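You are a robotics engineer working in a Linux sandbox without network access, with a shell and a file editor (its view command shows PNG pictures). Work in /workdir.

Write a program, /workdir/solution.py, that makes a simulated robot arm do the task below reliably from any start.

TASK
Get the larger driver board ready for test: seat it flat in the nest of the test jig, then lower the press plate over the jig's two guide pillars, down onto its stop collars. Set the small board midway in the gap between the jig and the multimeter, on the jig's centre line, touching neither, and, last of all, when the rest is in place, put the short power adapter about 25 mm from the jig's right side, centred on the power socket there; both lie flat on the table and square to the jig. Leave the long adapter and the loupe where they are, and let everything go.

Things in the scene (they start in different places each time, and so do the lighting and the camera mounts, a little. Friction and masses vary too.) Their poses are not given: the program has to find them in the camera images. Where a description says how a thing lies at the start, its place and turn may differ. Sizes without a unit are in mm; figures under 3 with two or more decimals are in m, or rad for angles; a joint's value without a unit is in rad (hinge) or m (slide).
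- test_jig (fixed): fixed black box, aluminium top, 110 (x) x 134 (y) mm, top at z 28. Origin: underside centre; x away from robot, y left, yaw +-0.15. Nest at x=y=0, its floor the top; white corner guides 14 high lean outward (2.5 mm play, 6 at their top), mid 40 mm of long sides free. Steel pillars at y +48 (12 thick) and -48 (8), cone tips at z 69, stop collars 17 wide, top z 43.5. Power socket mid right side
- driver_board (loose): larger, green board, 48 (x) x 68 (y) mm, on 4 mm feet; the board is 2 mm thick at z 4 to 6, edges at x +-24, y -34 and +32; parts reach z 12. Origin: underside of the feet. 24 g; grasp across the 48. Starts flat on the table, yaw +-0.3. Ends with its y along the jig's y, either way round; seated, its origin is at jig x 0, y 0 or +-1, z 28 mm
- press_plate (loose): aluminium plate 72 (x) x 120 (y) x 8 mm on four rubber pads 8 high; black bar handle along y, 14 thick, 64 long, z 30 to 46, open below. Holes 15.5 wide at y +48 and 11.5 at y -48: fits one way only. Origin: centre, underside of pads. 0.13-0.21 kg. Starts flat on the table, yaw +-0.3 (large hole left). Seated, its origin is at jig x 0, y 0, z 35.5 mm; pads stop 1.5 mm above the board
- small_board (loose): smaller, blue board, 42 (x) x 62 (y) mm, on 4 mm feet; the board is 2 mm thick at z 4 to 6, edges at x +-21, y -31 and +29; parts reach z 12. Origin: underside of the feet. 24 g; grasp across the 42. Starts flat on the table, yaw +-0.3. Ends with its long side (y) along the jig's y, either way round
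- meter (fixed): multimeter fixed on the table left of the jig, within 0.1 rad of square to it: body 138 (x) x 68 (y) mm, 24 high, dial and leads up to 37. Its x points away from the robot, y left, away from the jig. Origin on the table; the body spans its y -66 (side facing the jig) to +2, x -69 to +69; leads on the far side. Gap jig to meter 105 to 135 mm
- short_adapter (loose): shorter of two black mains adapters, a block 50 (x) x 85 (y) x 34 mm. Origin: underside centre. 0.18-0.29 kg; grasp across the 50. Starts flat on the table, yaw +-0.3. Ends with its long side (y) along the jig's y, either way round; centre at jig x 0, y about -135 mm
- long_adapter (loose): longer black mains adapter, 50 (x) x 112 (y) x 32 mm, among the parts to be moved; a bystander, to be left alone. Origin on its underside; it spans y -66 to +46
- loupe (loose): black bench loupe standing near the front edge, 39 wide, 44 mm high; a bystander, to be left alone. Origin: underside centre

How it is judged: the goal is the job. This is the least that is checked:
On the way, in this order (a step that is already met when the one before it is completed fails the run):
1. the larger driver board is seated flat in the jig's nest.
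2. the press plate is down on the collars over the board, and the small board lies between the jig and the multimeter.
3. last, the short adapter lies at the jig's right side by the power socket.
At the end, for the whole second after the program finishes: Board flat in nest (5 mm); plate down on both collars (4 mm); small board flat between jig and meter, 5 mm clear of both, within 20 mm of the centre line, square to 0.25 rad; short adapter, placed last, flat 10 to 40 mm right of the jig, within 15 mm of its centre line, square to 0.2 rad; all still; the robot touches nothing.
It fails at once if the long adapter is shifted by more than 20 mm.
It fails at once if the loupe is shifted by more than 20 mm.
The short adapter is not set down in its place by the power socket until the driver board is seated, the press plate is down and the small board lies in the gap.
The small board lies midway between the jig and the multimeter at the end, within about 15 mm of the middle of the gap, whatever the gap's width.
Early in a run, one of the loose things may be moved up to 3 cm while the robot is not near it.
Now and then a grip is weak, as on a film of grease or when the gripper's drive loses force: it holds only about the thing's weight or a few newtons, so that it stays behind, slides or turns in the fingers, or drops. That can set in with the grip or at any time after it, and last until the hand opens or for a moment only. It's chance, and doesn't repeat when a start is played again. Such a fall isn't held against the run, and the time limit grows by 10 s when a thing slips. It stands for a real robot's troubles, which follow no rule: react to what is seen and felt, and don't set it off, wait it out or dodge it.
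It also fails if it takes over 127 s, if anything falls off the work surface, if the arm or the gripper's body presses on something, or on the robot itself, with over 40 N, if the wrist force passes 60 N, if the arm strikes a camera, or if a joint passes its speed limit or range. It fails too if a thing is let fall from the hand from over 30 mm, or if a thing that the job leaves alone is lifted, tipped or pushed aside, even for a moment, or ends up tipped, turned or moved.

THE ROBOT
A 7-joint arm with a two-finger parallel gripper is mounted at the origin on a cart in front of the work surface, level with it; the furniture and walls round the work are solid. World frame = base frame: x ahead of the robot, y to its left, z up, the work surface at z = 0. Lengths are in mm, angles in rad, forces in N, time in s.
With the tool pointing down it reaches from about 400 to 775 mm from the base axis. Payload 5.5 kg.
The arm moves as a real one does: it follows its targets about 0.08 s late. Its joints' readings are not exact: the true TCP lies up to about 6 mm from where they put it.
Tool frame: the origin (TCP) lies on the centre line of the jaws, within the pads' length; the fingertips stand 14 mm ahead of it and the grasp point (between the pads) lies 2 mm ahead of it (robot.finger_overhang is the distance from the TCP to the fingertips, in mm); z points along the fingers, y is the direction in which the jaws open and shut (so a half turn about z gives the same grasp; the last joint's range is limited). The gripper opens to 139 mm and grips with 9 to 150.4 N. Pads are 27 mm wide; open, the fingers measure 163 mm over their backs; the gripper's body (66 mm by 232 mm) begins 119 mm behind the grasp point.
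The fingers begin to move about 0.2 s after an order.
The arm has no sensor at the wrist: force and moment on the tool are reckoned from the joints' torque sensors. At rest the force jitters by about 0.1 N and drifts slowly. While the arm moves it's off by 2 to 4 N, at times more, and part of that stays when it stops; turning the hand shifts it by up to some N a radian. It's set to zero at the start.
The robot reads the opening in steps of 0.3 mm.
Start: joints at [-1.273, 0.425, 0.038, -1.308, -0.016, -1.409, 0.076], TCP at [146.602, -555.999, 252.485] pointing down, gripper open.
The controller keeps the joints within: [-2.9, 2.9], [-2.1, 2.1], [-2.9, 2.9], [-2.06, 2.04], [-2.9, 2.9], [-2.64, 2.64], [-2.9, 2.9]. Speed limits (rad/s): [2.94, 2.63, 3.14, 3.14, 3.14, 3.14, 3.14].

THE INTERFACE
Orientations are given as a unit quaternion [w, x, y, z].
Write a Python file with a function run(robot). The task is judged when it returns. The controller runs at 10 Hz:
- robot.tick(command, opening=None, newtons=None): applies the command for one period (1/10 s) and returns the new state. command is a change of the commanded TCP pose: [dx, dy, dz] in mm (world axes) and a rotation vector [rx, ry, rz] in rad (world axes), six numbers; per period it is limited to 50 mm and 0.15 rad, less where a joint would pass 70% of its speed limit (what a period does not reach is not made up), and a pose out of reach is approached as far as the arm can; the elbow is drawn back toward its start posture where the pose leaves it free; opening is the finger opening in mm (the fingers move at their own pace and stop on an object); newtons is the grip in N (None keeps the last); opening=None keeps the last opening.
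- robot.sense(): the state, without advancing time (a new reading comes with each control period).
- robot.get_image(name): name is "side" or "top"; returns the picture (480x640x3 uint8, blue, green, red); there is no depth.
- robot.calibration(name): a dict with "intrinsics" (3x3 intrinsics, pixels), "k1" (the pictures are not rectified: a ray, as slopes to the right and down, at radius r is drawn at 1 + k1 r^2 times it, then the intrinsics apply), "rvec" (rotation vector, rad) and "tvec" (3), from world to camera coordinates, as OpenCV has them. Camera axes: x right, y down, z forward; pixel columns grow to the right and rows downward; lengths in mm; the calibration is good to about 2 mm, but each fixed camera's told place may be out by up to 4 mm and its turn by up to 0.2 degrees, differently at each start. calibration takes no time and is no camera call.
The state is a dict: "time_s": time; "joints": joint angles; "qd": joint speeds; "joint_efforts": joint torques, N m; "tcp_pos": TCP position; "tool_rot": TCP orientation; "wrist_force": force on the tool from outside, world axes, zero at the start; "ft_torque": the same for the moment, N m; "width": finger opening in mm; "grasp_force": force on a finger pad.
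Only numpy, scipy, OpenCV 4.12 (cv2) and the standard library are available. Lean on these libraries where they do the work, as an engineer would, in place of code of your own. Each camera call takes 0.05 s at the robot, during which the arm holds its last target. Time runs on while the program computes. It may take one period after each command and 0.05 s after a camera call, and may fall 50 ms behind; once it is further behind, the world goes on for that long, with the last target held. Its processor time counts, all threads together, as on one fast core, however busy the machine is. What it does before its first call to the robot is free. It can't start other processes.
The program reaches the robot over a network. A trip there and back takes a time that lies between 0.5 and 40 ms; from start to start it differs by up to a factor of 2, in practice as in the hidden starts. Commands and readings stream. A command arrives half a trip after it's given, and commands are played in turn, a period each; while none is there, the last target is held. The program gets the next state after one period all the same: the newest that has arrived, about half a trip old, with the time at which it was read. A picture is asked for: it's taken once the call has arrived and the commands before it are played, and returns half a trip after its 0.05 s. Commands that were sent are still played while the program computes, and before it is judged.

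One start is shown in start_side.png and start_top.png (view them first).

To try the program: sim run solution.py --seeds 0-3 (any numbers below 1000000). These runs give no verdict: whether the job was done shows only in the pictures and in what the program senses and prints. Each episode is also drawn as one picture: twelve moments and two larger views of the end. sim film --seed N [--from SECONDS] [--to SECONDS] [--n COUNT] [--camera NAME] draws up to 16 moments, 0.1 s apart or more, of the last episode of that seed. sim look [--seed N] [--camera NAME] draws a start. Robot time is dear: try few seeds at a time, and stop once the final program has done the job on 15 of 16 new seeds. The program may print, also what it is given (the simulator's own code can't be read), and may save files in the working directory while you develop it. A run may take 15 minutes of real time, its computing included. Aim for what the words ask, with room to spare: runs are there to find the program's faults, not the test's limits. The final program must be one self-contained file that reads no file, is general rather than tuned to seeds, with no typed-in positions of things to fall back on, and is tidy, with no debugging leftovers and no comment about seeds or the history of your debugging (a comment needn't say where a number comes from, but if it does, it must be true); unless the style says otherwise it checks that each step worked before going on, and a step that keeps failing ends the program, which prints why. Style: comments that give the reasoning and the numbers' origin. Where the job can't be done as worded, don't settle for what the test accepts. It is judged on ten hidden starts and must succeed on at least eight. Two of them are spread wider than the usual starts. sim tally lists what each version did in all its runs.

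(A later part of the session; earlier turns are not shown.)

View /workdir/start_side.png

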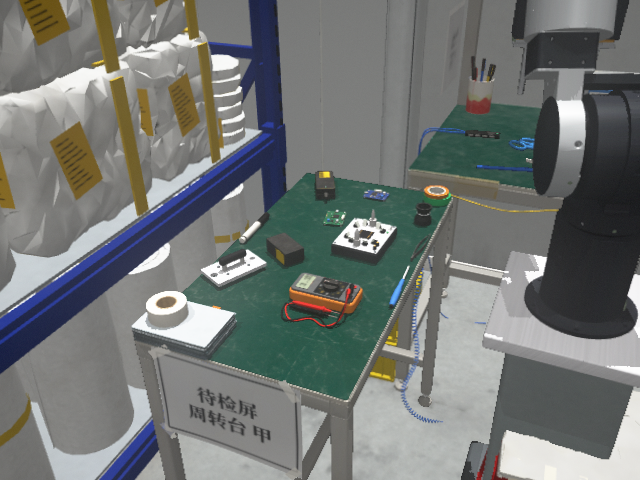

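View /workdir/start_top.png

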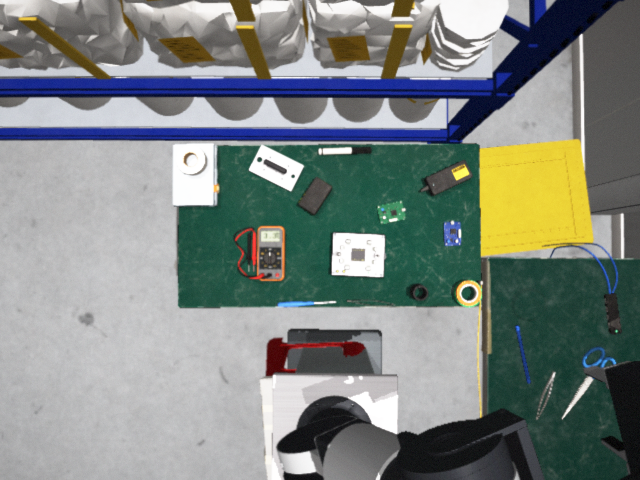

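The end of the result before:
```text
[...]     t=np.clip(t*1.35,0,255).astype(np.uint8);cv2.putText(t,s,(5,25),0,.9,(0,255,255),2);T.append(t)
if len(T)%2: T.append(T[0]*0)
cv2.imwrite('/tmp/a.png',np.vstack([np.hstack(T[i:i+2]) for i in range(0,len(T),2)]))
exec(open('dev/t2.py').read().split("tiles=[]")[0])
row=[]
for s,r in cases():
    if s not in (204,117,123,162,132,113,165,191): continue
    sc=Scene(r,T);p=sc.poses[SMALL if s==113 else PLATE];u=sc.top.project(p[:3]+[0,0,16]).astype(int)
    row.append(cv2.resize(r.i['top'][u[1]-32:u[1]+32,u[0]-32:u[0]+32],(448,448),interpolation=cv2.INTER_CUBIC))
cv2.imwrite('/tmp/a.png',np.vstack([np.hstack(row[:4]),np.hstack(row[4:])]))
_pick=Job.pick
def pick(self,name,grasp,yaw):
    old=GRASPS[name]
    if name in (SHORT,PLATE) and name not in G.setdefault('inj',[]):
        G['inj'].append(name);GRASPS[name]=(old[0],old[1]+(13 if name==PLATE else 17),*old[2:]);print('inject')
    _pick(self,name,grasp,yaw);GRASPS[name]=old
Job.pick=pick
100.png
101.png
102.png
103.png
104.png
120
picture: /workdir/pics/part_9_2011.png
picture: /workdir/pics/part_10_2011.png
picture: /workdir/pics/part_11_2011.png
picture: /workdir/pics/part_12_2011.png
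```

```bash
cd /workdir && cat > dev/zoom.py <<'E'
import sys,subprocess,cv2,numpy as np
seed,cam=sys.argv[1:3]; x0,x1,y0,y1=map(int,sys.argv[3].split(',')); ts=list(map(float,sys.argv[4:]))
T=[]
for a,b in zip(ts[::2],ts[1::2]):
    o=subprocess.run(f'sim film --seed {seed} --from {a} --to {b} --n 2 --camera {cam}',shell=True,capture_output=True,text=True).stdout
    im=cv2.imread(o.split()[-1])
    for t,f in((a,im[:,:600]),(b,im[:,600:])):
        c=cv2.resize(f[y0:y1,x0:x1],None,fx=400/(x1-x0),fy=400/(x1-x0),interpolation=cv2.INTER_CUBIC)
        c=(255*(c/255.)**.6).astype('uint8');cv2.putText(c,str(t),(5,25),0,.8,(0,255,255),2);T.append(c)
while len(T)%4:T.append(T[0]*0)
cv2.imwrite('dev/z.png',np.vstack([np.hstack(T[i:i+4]) for i in range(0,len(T),4)]))
E
python3 dev/zoom.py 2011 side 320,410,140,230 71 71.8 72.4 72.8 73.2 73.5 73.8 74.2 74.8 75.6 76.2 79.5
```

View /workdir/dev/z.png

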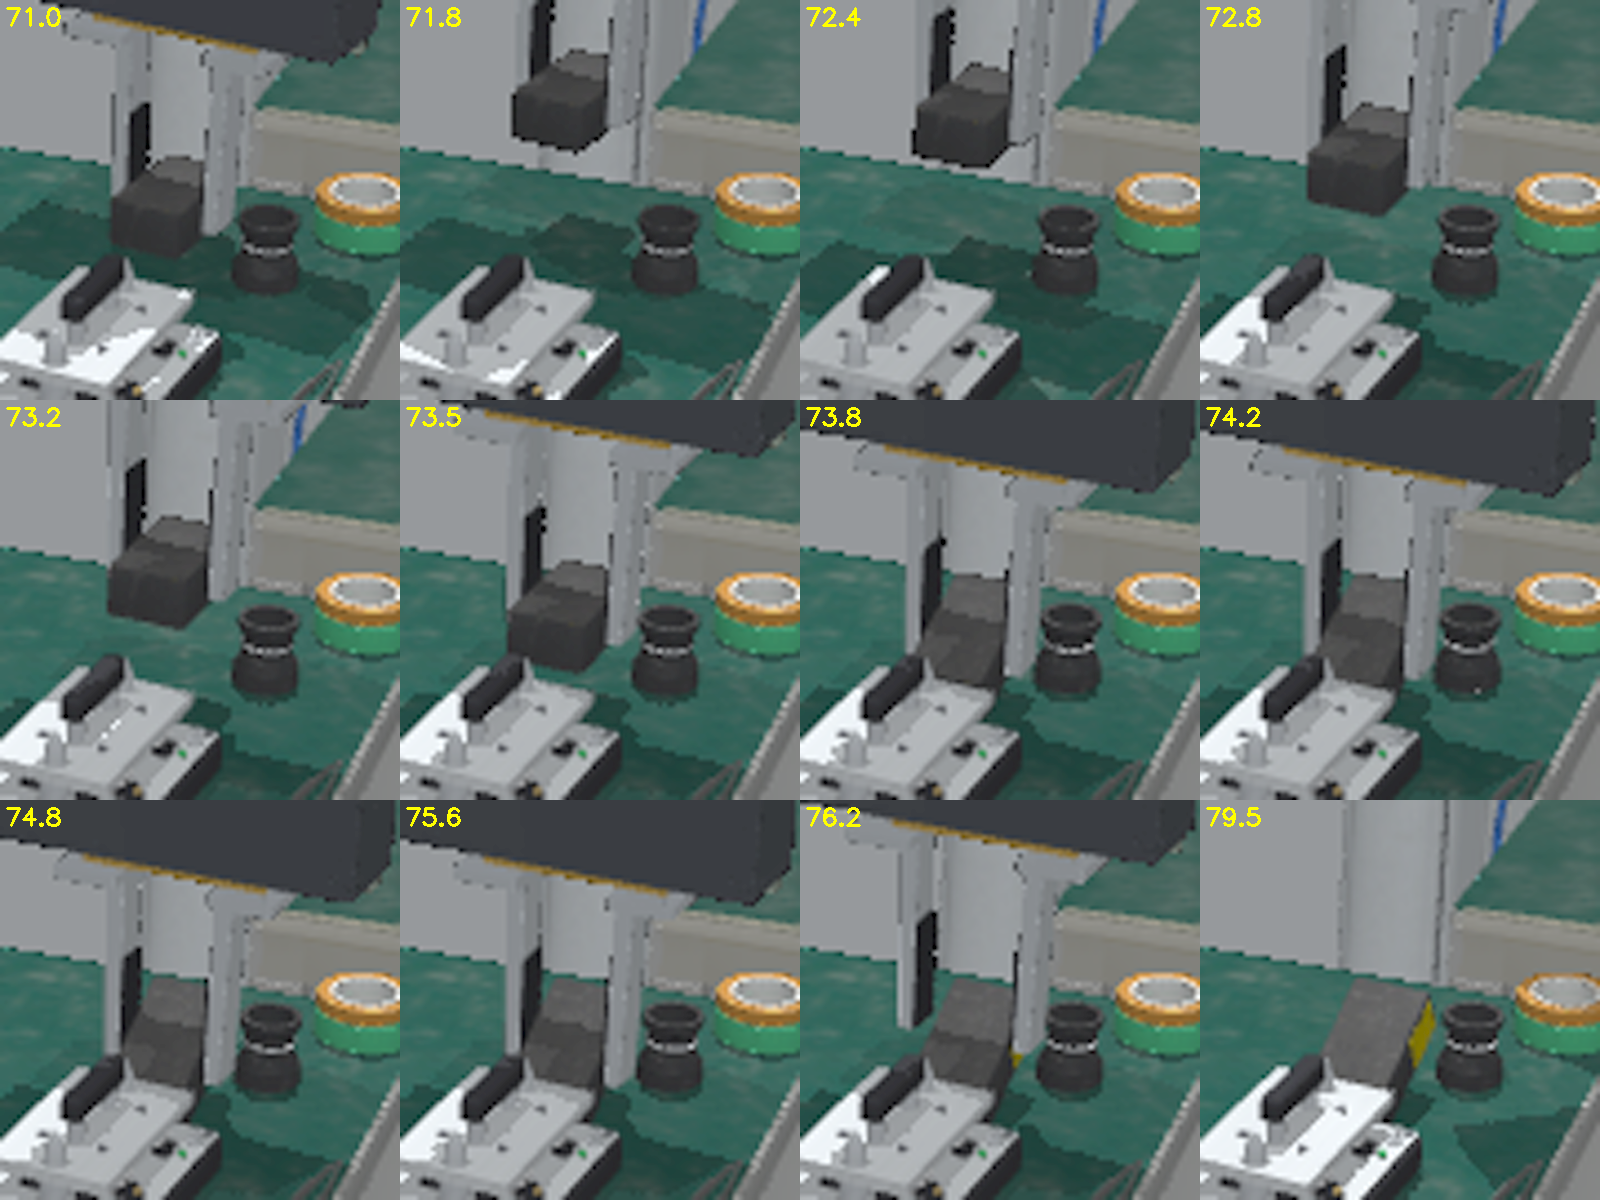

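```bash
cd /workdir && cat > dev/audit.py <<'E'
import sys,subprocess,cv2,numpy as np,pickle
def film(s,a,b,cam):
    r=subprocess.run(f'sim film --seed {s} --from {a} --to {b} --n 2 --camera {cam}',shell=True,capture_output=True,text=True)
    im=cv2.imread(r.stdout.split()[-1]); return im[:,:600],im[:,600:]
D={}
for s in range(2000,2016):
    D[s]={c:film(s,0,200,c) for c in('top','side')}
pickle.dump(D,open('data/audit.pkl','wb'))
g=lambda c:(255*(c/255.)**.7).astype('uint8')
for k in range(2):
    rows=[]
    for s in range(2000+8*k,2008+8*k):
        a,b=D[s]['top']; 
        m=np.dstack([cv2.cvtColor(x,cv2.COLOR_BGR2GRAY) for x in(a,a,b)])
        t=np.hstack([g(cv2.resize(m[140:300,170:450],None,fx=2.25,fy=2.25,interpolation=cv2.INTER_CUBIC)),g(cv2.resize(D[s]['side'][1][160:280,300:420],None,fx=3,fy=3,interpolation=cv2.INTER_CUBIC))])
        cv2.putText(t,str(s),(5,25),0,.8,(0,255,255),2);rows.append(t)
    cv2.imwrite(f'dev/audit{k}.png',np.vstack([np.hstack(rows[i:i+2]) for i in range(0,8,2)]))
E
python3 dev/audit.py; cat dev/t2.py
```

View /workdir/dev/audit0.png

View /workdir/dev/audit1.png

```text
import sys; sys.path.insert(0,'.')
from solution import *
import pickle,time
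np.set_printoptions(precision=2,suppress=True,linewidth=200)
T={n:make_templates(n) for n in MODELS}
class Fake:
    def __init__(s,cal,top,side): s.c,s.i=cal,{'top':top,'side':side}
    def calibration(s,n): return s.c[n]
    def get_image(s,n): return s.i[n]
D=[pickle.load(open(f'data/s{s}.pkl','rb')) for s in range(16)]
def cases():
    for s,d in enumerate(D): yield s,Fake(d['cal'],d['top'][0],d['side'][0])
    for s in range(100,220): yield s,Fake(D[3]['cal'],cv2.imread(f'data/look/{s}.png'),D[3]['side'][0])
tiles=[]
for s,r in cases():
    try:
        t=time.process_time();j=Job(r); sc=j.scene=Scene(r,T); sc.look({});t=time.process_time()-t
        P=sc.poses; line=f'{s} t{t:.2f} jig {P[JIG][[0,1,3]]} room '+' '.join('%.1f'%j.plan_grasp(n,0).room for n in GRASPS)
        line+=' holes %.0f/%.0f'%(sc.hole_area(P[PLATE],48),sc.hole_area(P[PLATE],-48))
        line+=' mis '+' '.join('%.2f'%Patch(sc.top,n,P[n],{}).misfit(P[n]) for n in MODELS if n!=LOUPE)
        line+=' sup'+str([(n,sc.support(n,P[n])) for n in P if sc.support(n,P[n])])
        h=sc.heights(None); pv=np.clip(cv2.resize(sc.top.plan_view(0),None,fx=3,fy=3),0,255).astype(np.uint8)
        pv[sc.clutter]=pv[sc.clutter]//2+np.uint8([0,0,100])
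        for n in P: cv2.polylines(pv,[(footprint(n,P[n])-AREA_ORIGIN)[:,::-1].astype(np.int32)],True,(0,255,255),1)
        for n in (PLATE,DRIVER):
            cv2.polylines(pv,[(footprint(n,j.free_place(n,P[JIG]))-AREA_ORIGIN)[:,::-1].astype(np.int32)],True,(255,0,255),1)
        pv=np.ascontiguousarray(pv[::-1,::-1]);cv2.putText(pv,str(s),(20,40),0,1.5,(255,255,255),3);cv2.imwrite(f'/tmp/v{s}.png',pv)
        line+=' gap %.0f'%(2*(relative(j.goal(SMALL),P[JIG])[1]-67))+str(j.in_the_way(SMALL,j.goal(SMALL)))
        line+=' short %s'%relative(j.goal(SHORT),P[JIG])[:2]
    except Failure as e: line+=f' FAIL {s} {e}'
    print(line);line=''
```

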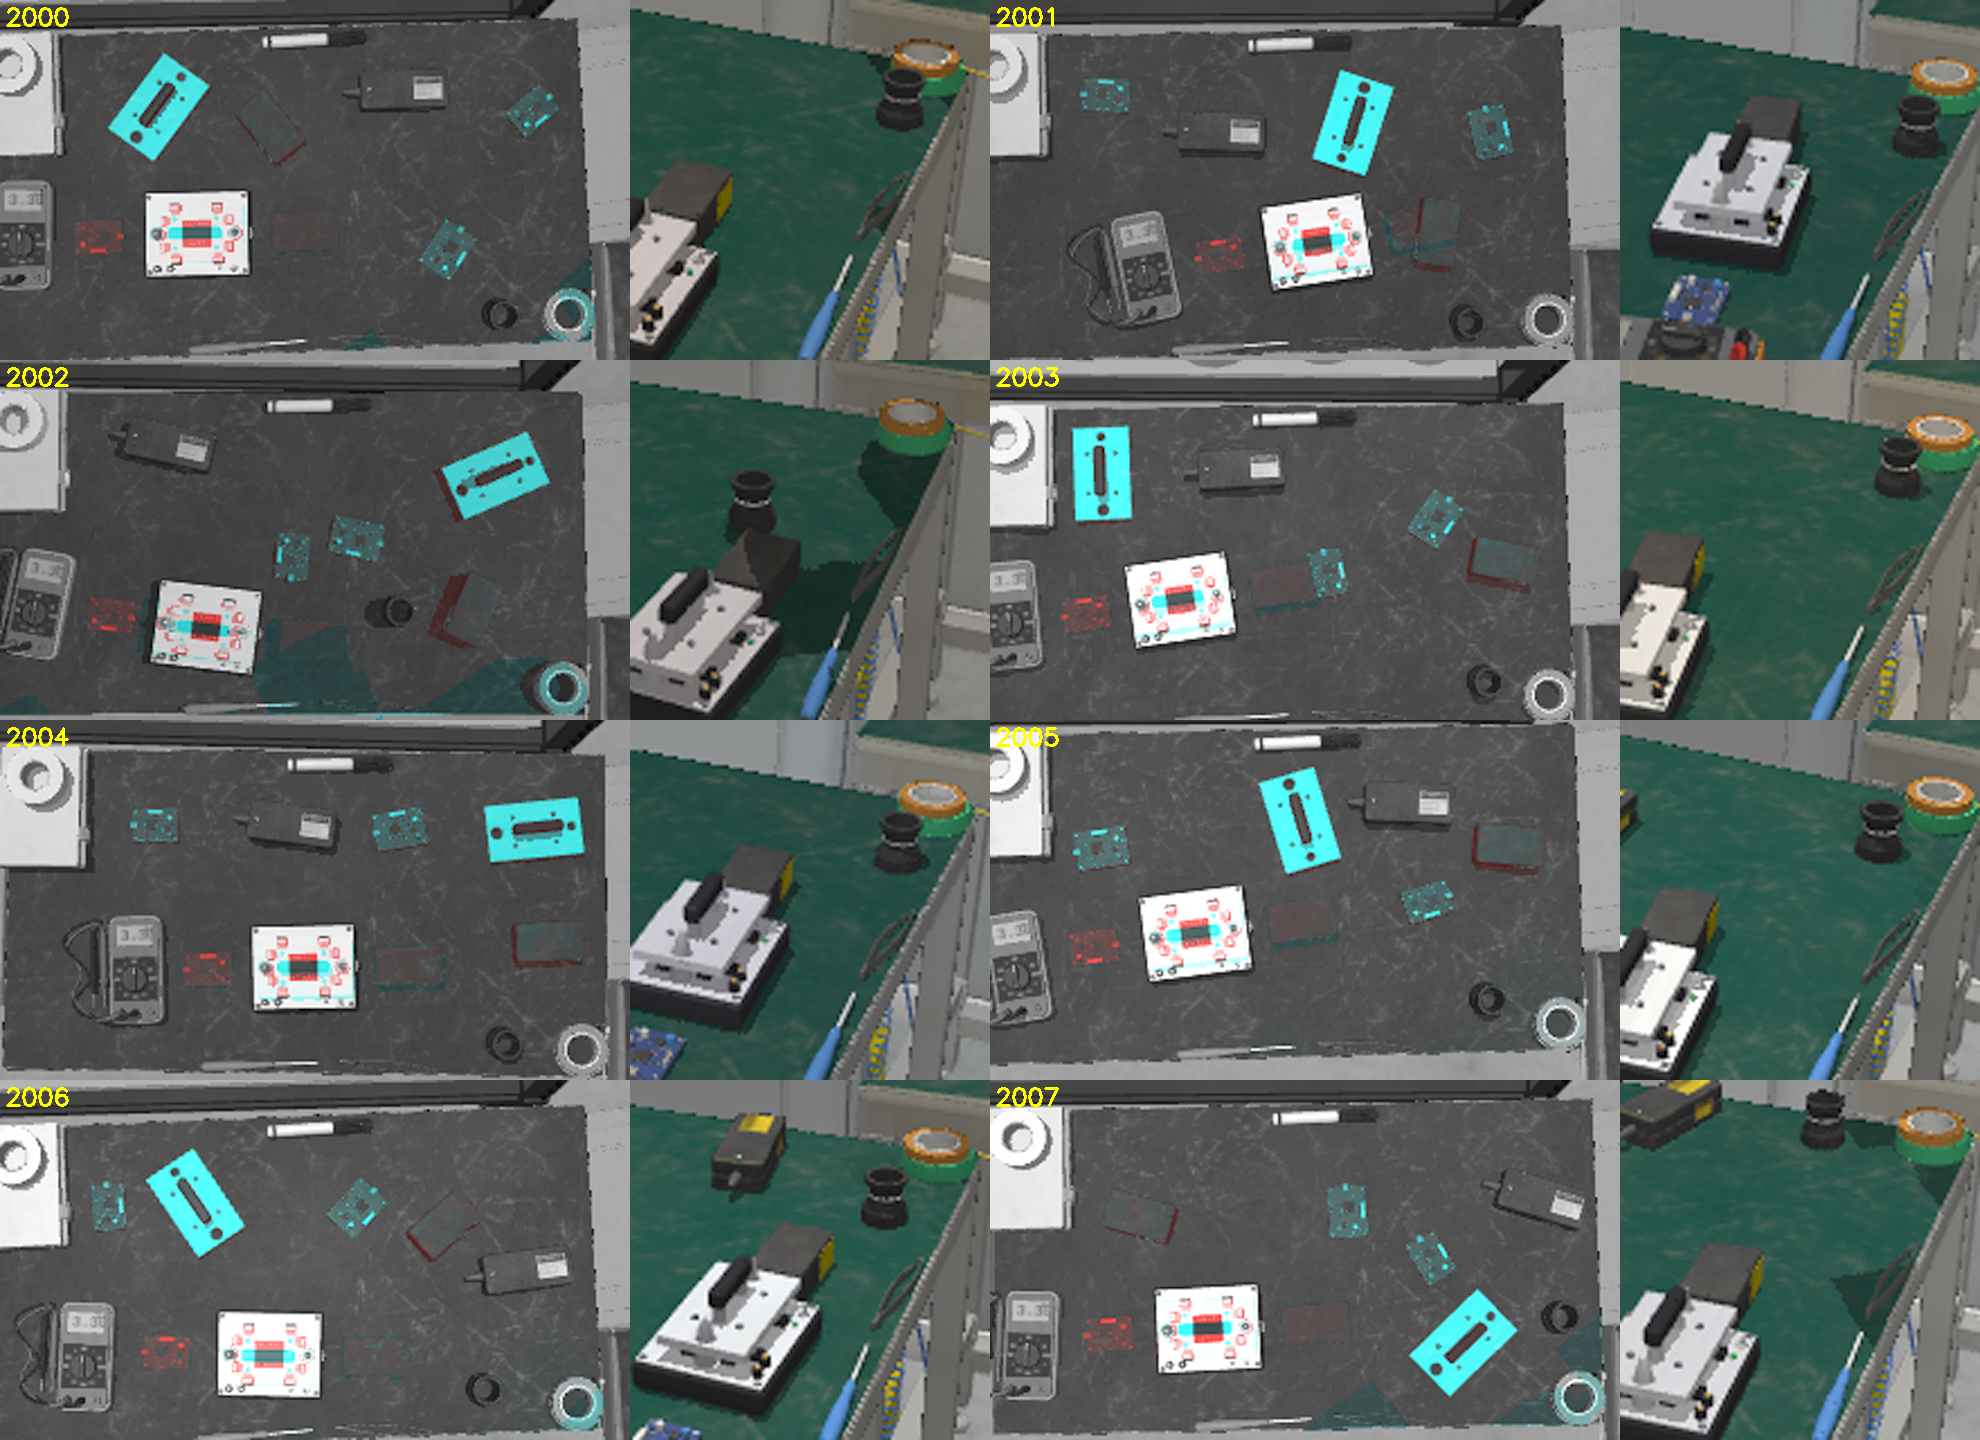

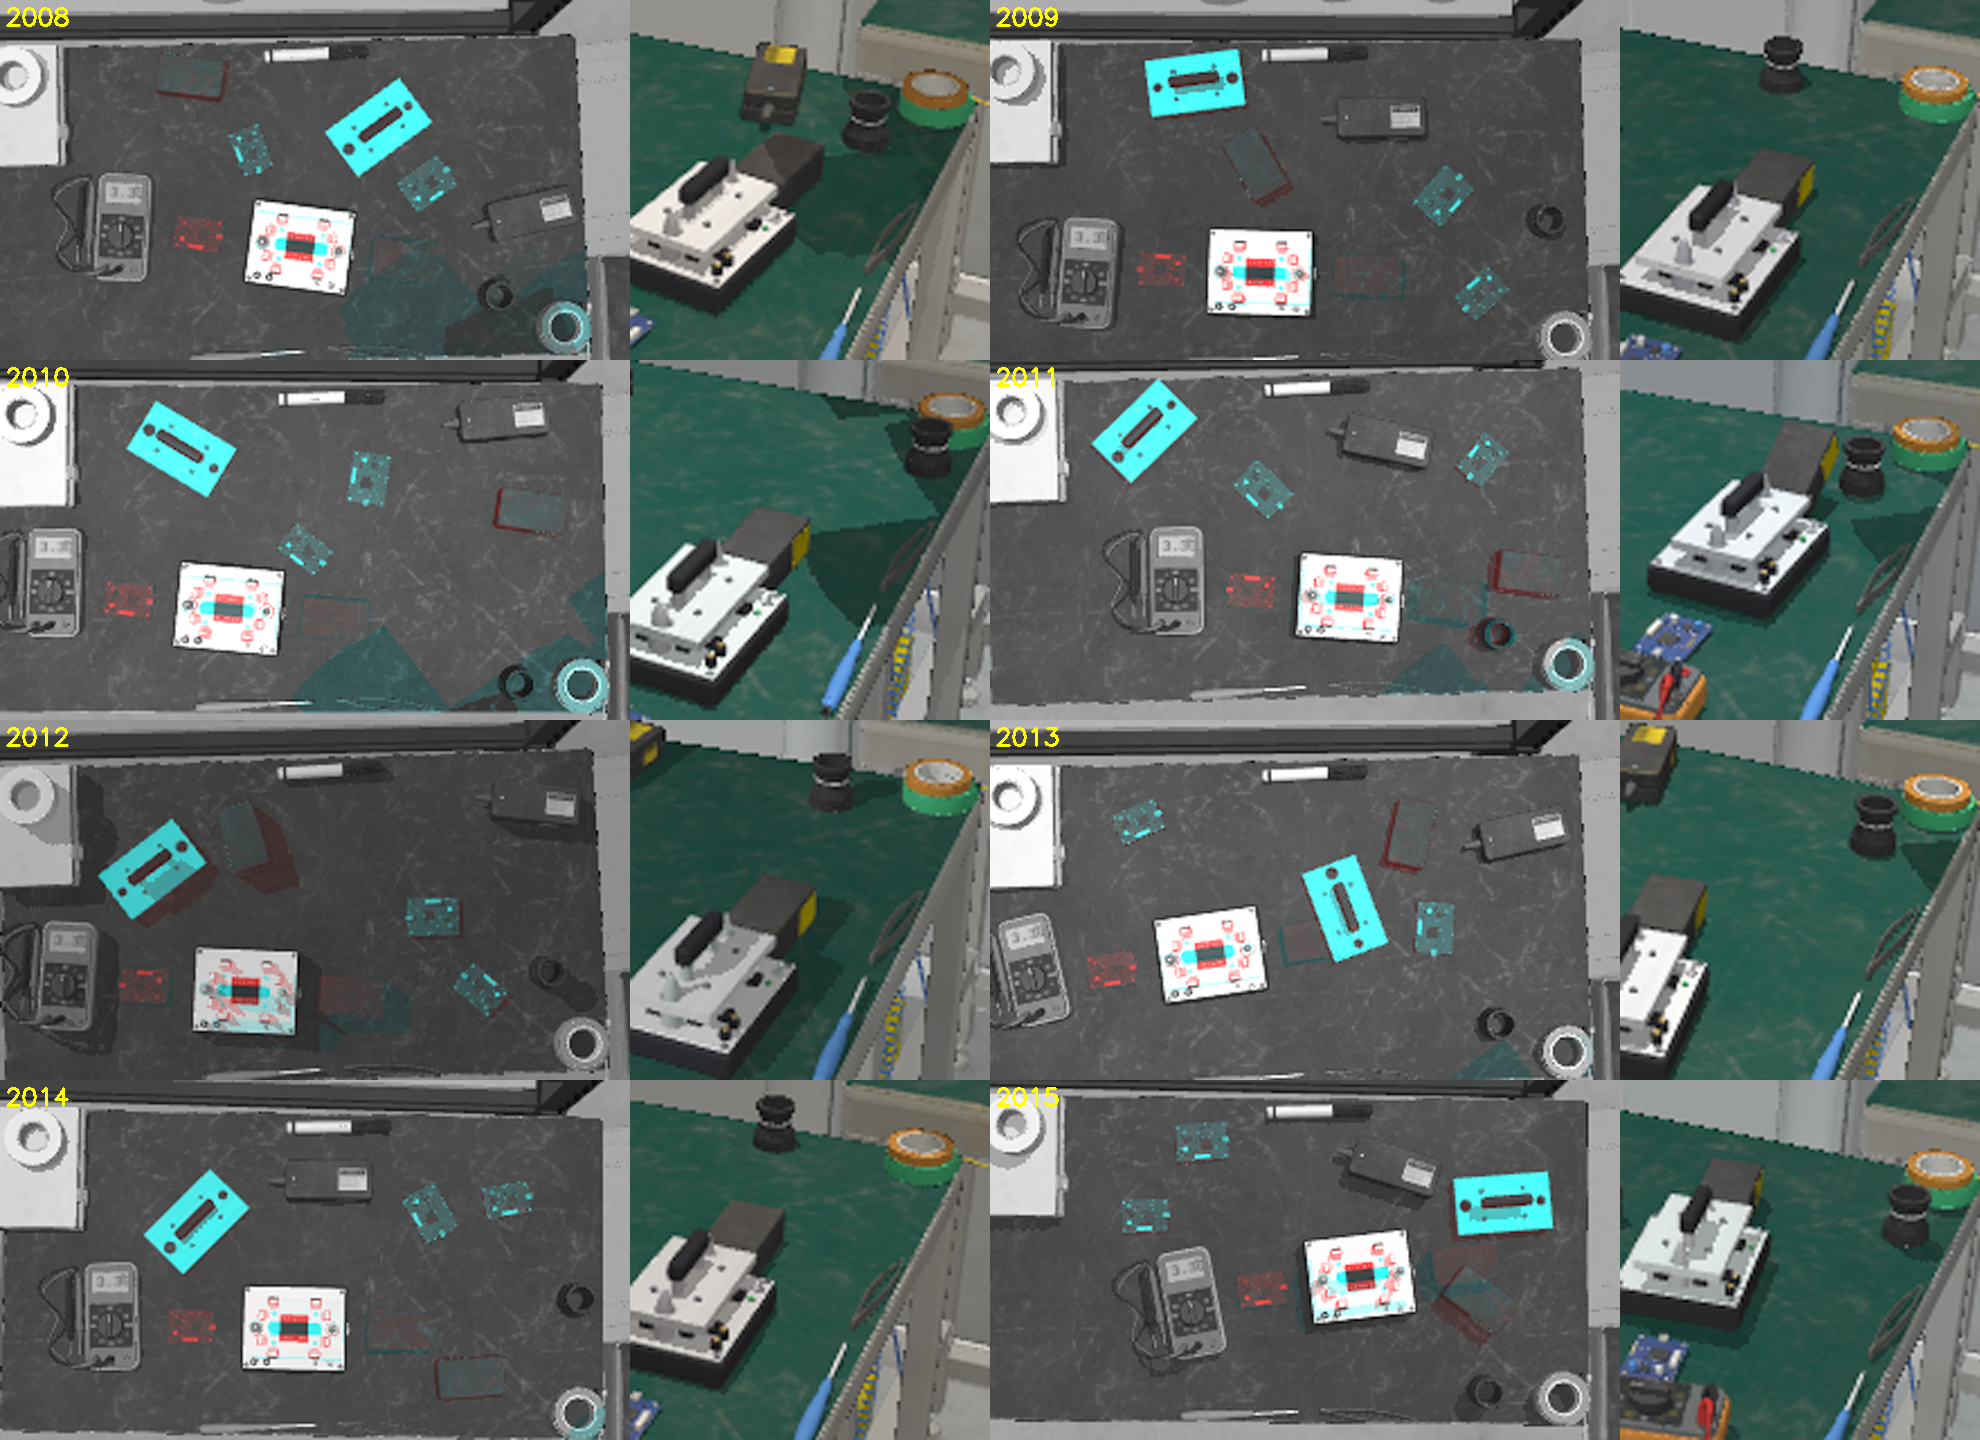

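```bash
cd /workdir && sim film --seed 2006 --from 66 --to 81 --n 16 --camera side; sim film --seed 2012 --from 34 --to 49 --n 16 --camera side; sim film --seed 2010 --from 52 --to 90 --n 16 --camera side
```

```text
picture: /workdir/pics/part_51_2006.png
picture: /workdir/pics/part_52_2012.png
picture: /workdir/pics/part_53_2010.png
```

View /workdir/pics/part_51_2006.png

View /workdir/pics/part_52_2012.png

View /workdir/pics/part_53_2010.png

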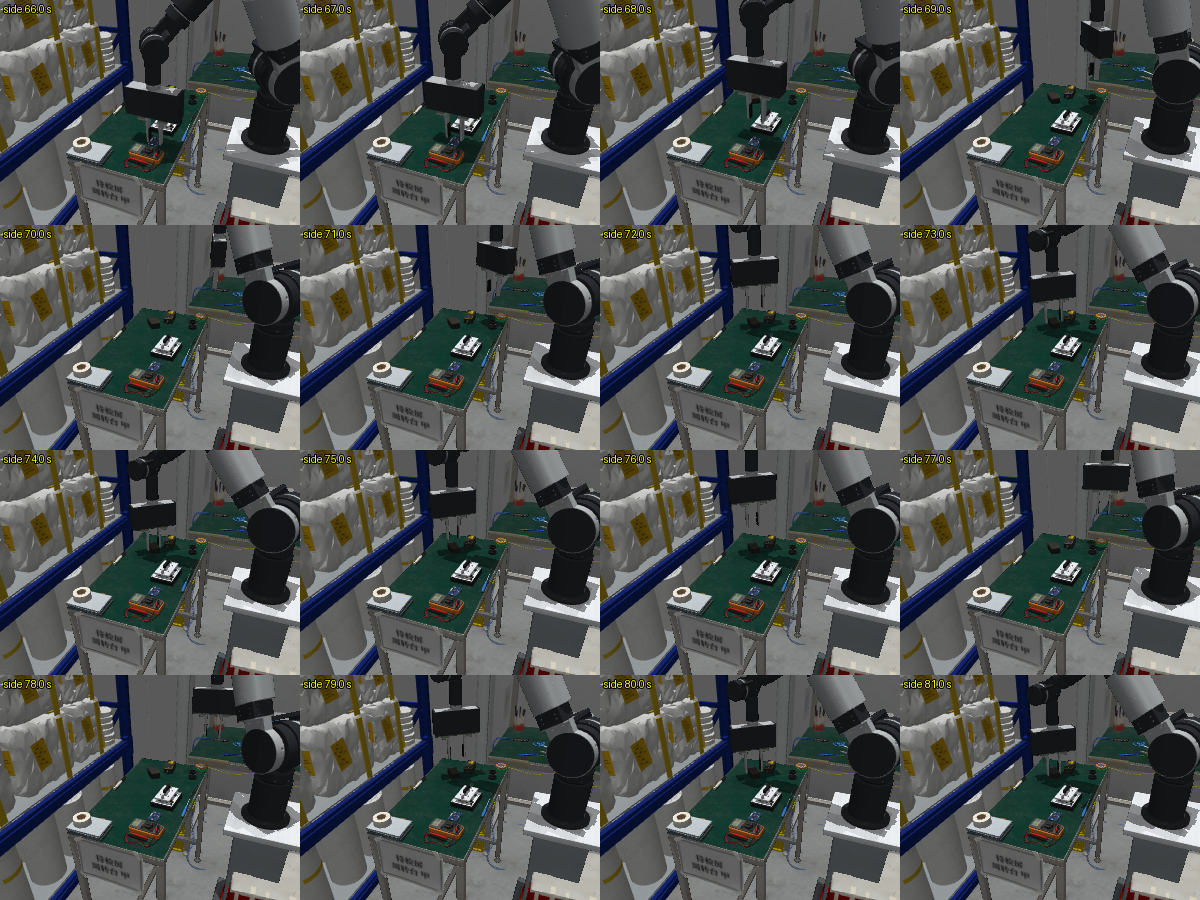

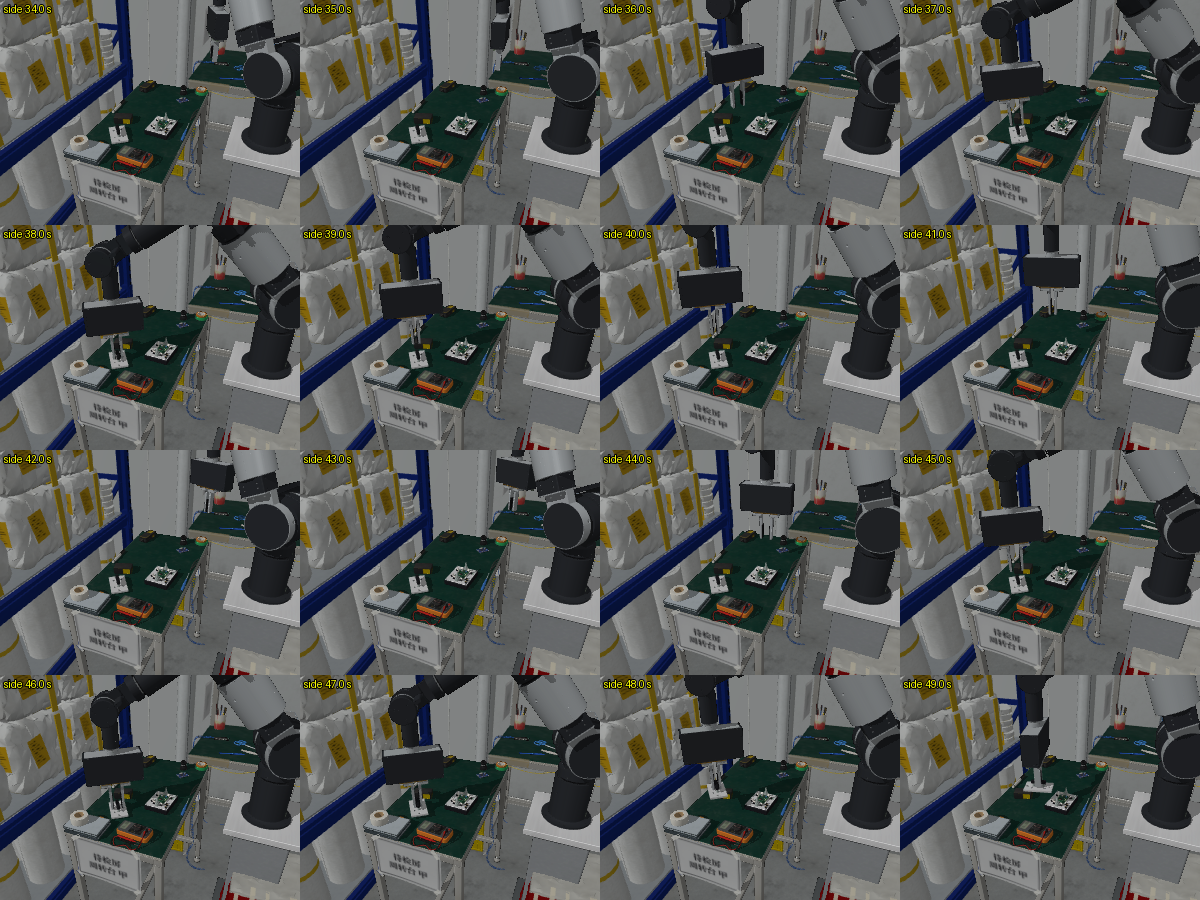

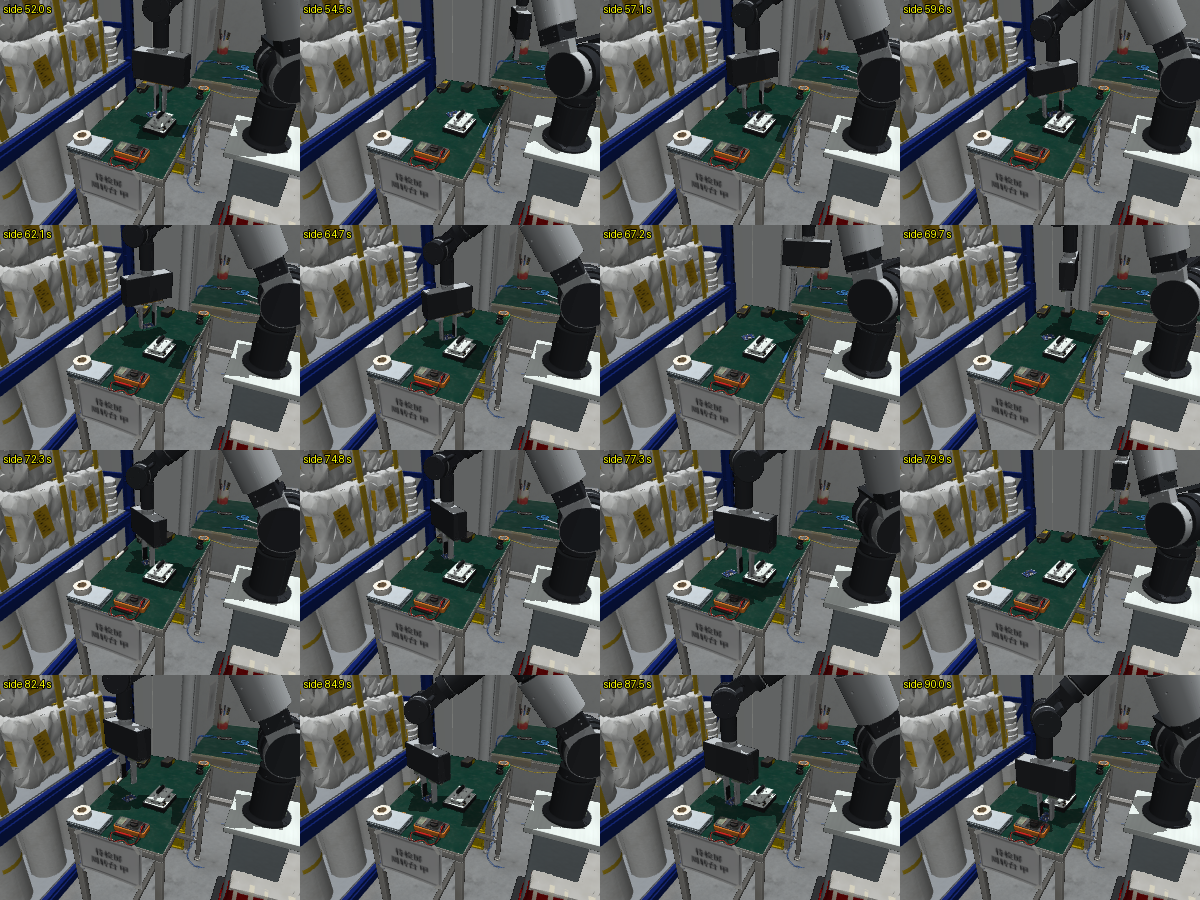

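```bash
cd /workdir && cp solution.py dev/final2.py && cat > dev/l1.py <<'E'
exec(open('dev/t2.py').read().split("tiles=[]")[0])
R=[]
for s,r in cases():
    if s>15: break
    sc=Scene(r,T);p=sc.poses[LOUPE];o={k:v for k,v in sc.poses.items() if k!=LOUPE}
    a=fit([sc.top],LOUPE,p,o,(0,1));b=fit([sc.top,sc.side],LOUPE,p,o,(0,1))
    print(s,p[:2],'top',a[1][:2]-p[:2],'%.2f'%a[0],'both',b[1][:2]-p[:2],'%.2f'%b[0])
    t=[]
    for cam,n in((sc.top,'top'),(sc.side,'side')):
        u=cam.project(p[:3]+[0,0,22]).astype(int)-20
        c=cv2.resize(r.i[n][u[1]:u[1]+40,u[0]:u[0]+40],(240,240),interpolation=cv2.INTER_CUBIC);c=(255*(c/255.)**.6).astype('uint8')
        for z in(0,44):
            an=np.linspace(0,6.283,40);q=cam.project(p[:3]+np.c_[19.5*np.cos(an),19.5*np.sin(an),0*an+z])
            cv2.polylines(c,[((q-u+.5)*6).astype(np.int32)],True,(0,255,255),1)
        t.append(c)
    R.append(np.hstack(t))
print(sc.top.centre,sc.side.centre)
cv2.imwrite('dev/z.png',np.vstack([np.hstack(R[i:i+4]) for i in range(0,16,4)]))
E
python3 dev/l1.py
```

View /workdir/dev/z.png

```text
0 [ 387. -225.] top [ 0.64 -1.1 ] 0.63 both [0.56 0.05] 0.64
1 [ 378. -240.] top [2.07 2.52] 0.59 both [1.95 2.24] 0.67
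2 [ 396. -213.] top [-1.72 -0.15] 0.73 both [-3.09 -0.23] 0.67
3 [ 387. -222.] top [ 0.75 -1.27] 0.78 both [-1.26 -2.35] 0.72
4 [ 387. -231.] top [0.39 0.58] 0.77 both [0.32 0.73] 0.67
5 [ 504. -249.] top [ 0.81 -0.07] 0.80 both [ 0.52 -0.6 ] 0.77
6 [ 366. -246.] top [-0.75  0.27] 0.68 both [-1.97 -0.4 ] 0.75
7 [ 396. -234.] top [1.34 1.33] 0.78 both [-0.35  1.12] 0.72
8 [ 390. -237.] top [1.53 1.3 ] 0.64 both [0.68 0.78] 0.68
9 [ 414. -264.] top [-1.38 -1.4 ] 0.72 both [-0.64 -1.65] 0.79
10 [ 381. -231.] top [0.09 1.15] 0.77 both [-0.97  0.61] 0.70
11 [ 498. -123.] top [-2.03 -0.16] 0.81 both [0.02 1.82] 0.72
12 [ 372. -231.] top [ 0.07 -0.96] 0.79 both [-0.72 -2.27] 0.77
13 [ 375. -234.] top [4.26 3.65] 0.83 both [0.52 1.48] 0.82
14 [ 402. -240.] top [1.23 0.5 ] 0.72 both [0.12 0.06] 0.70
15 [ 363. -243.] top [-0.45  1.85] 0.73 both [-1.28  1.23] 0.77
[ 435.79   15.59 1341.01] [  93.81 1053.36  718.46]
```

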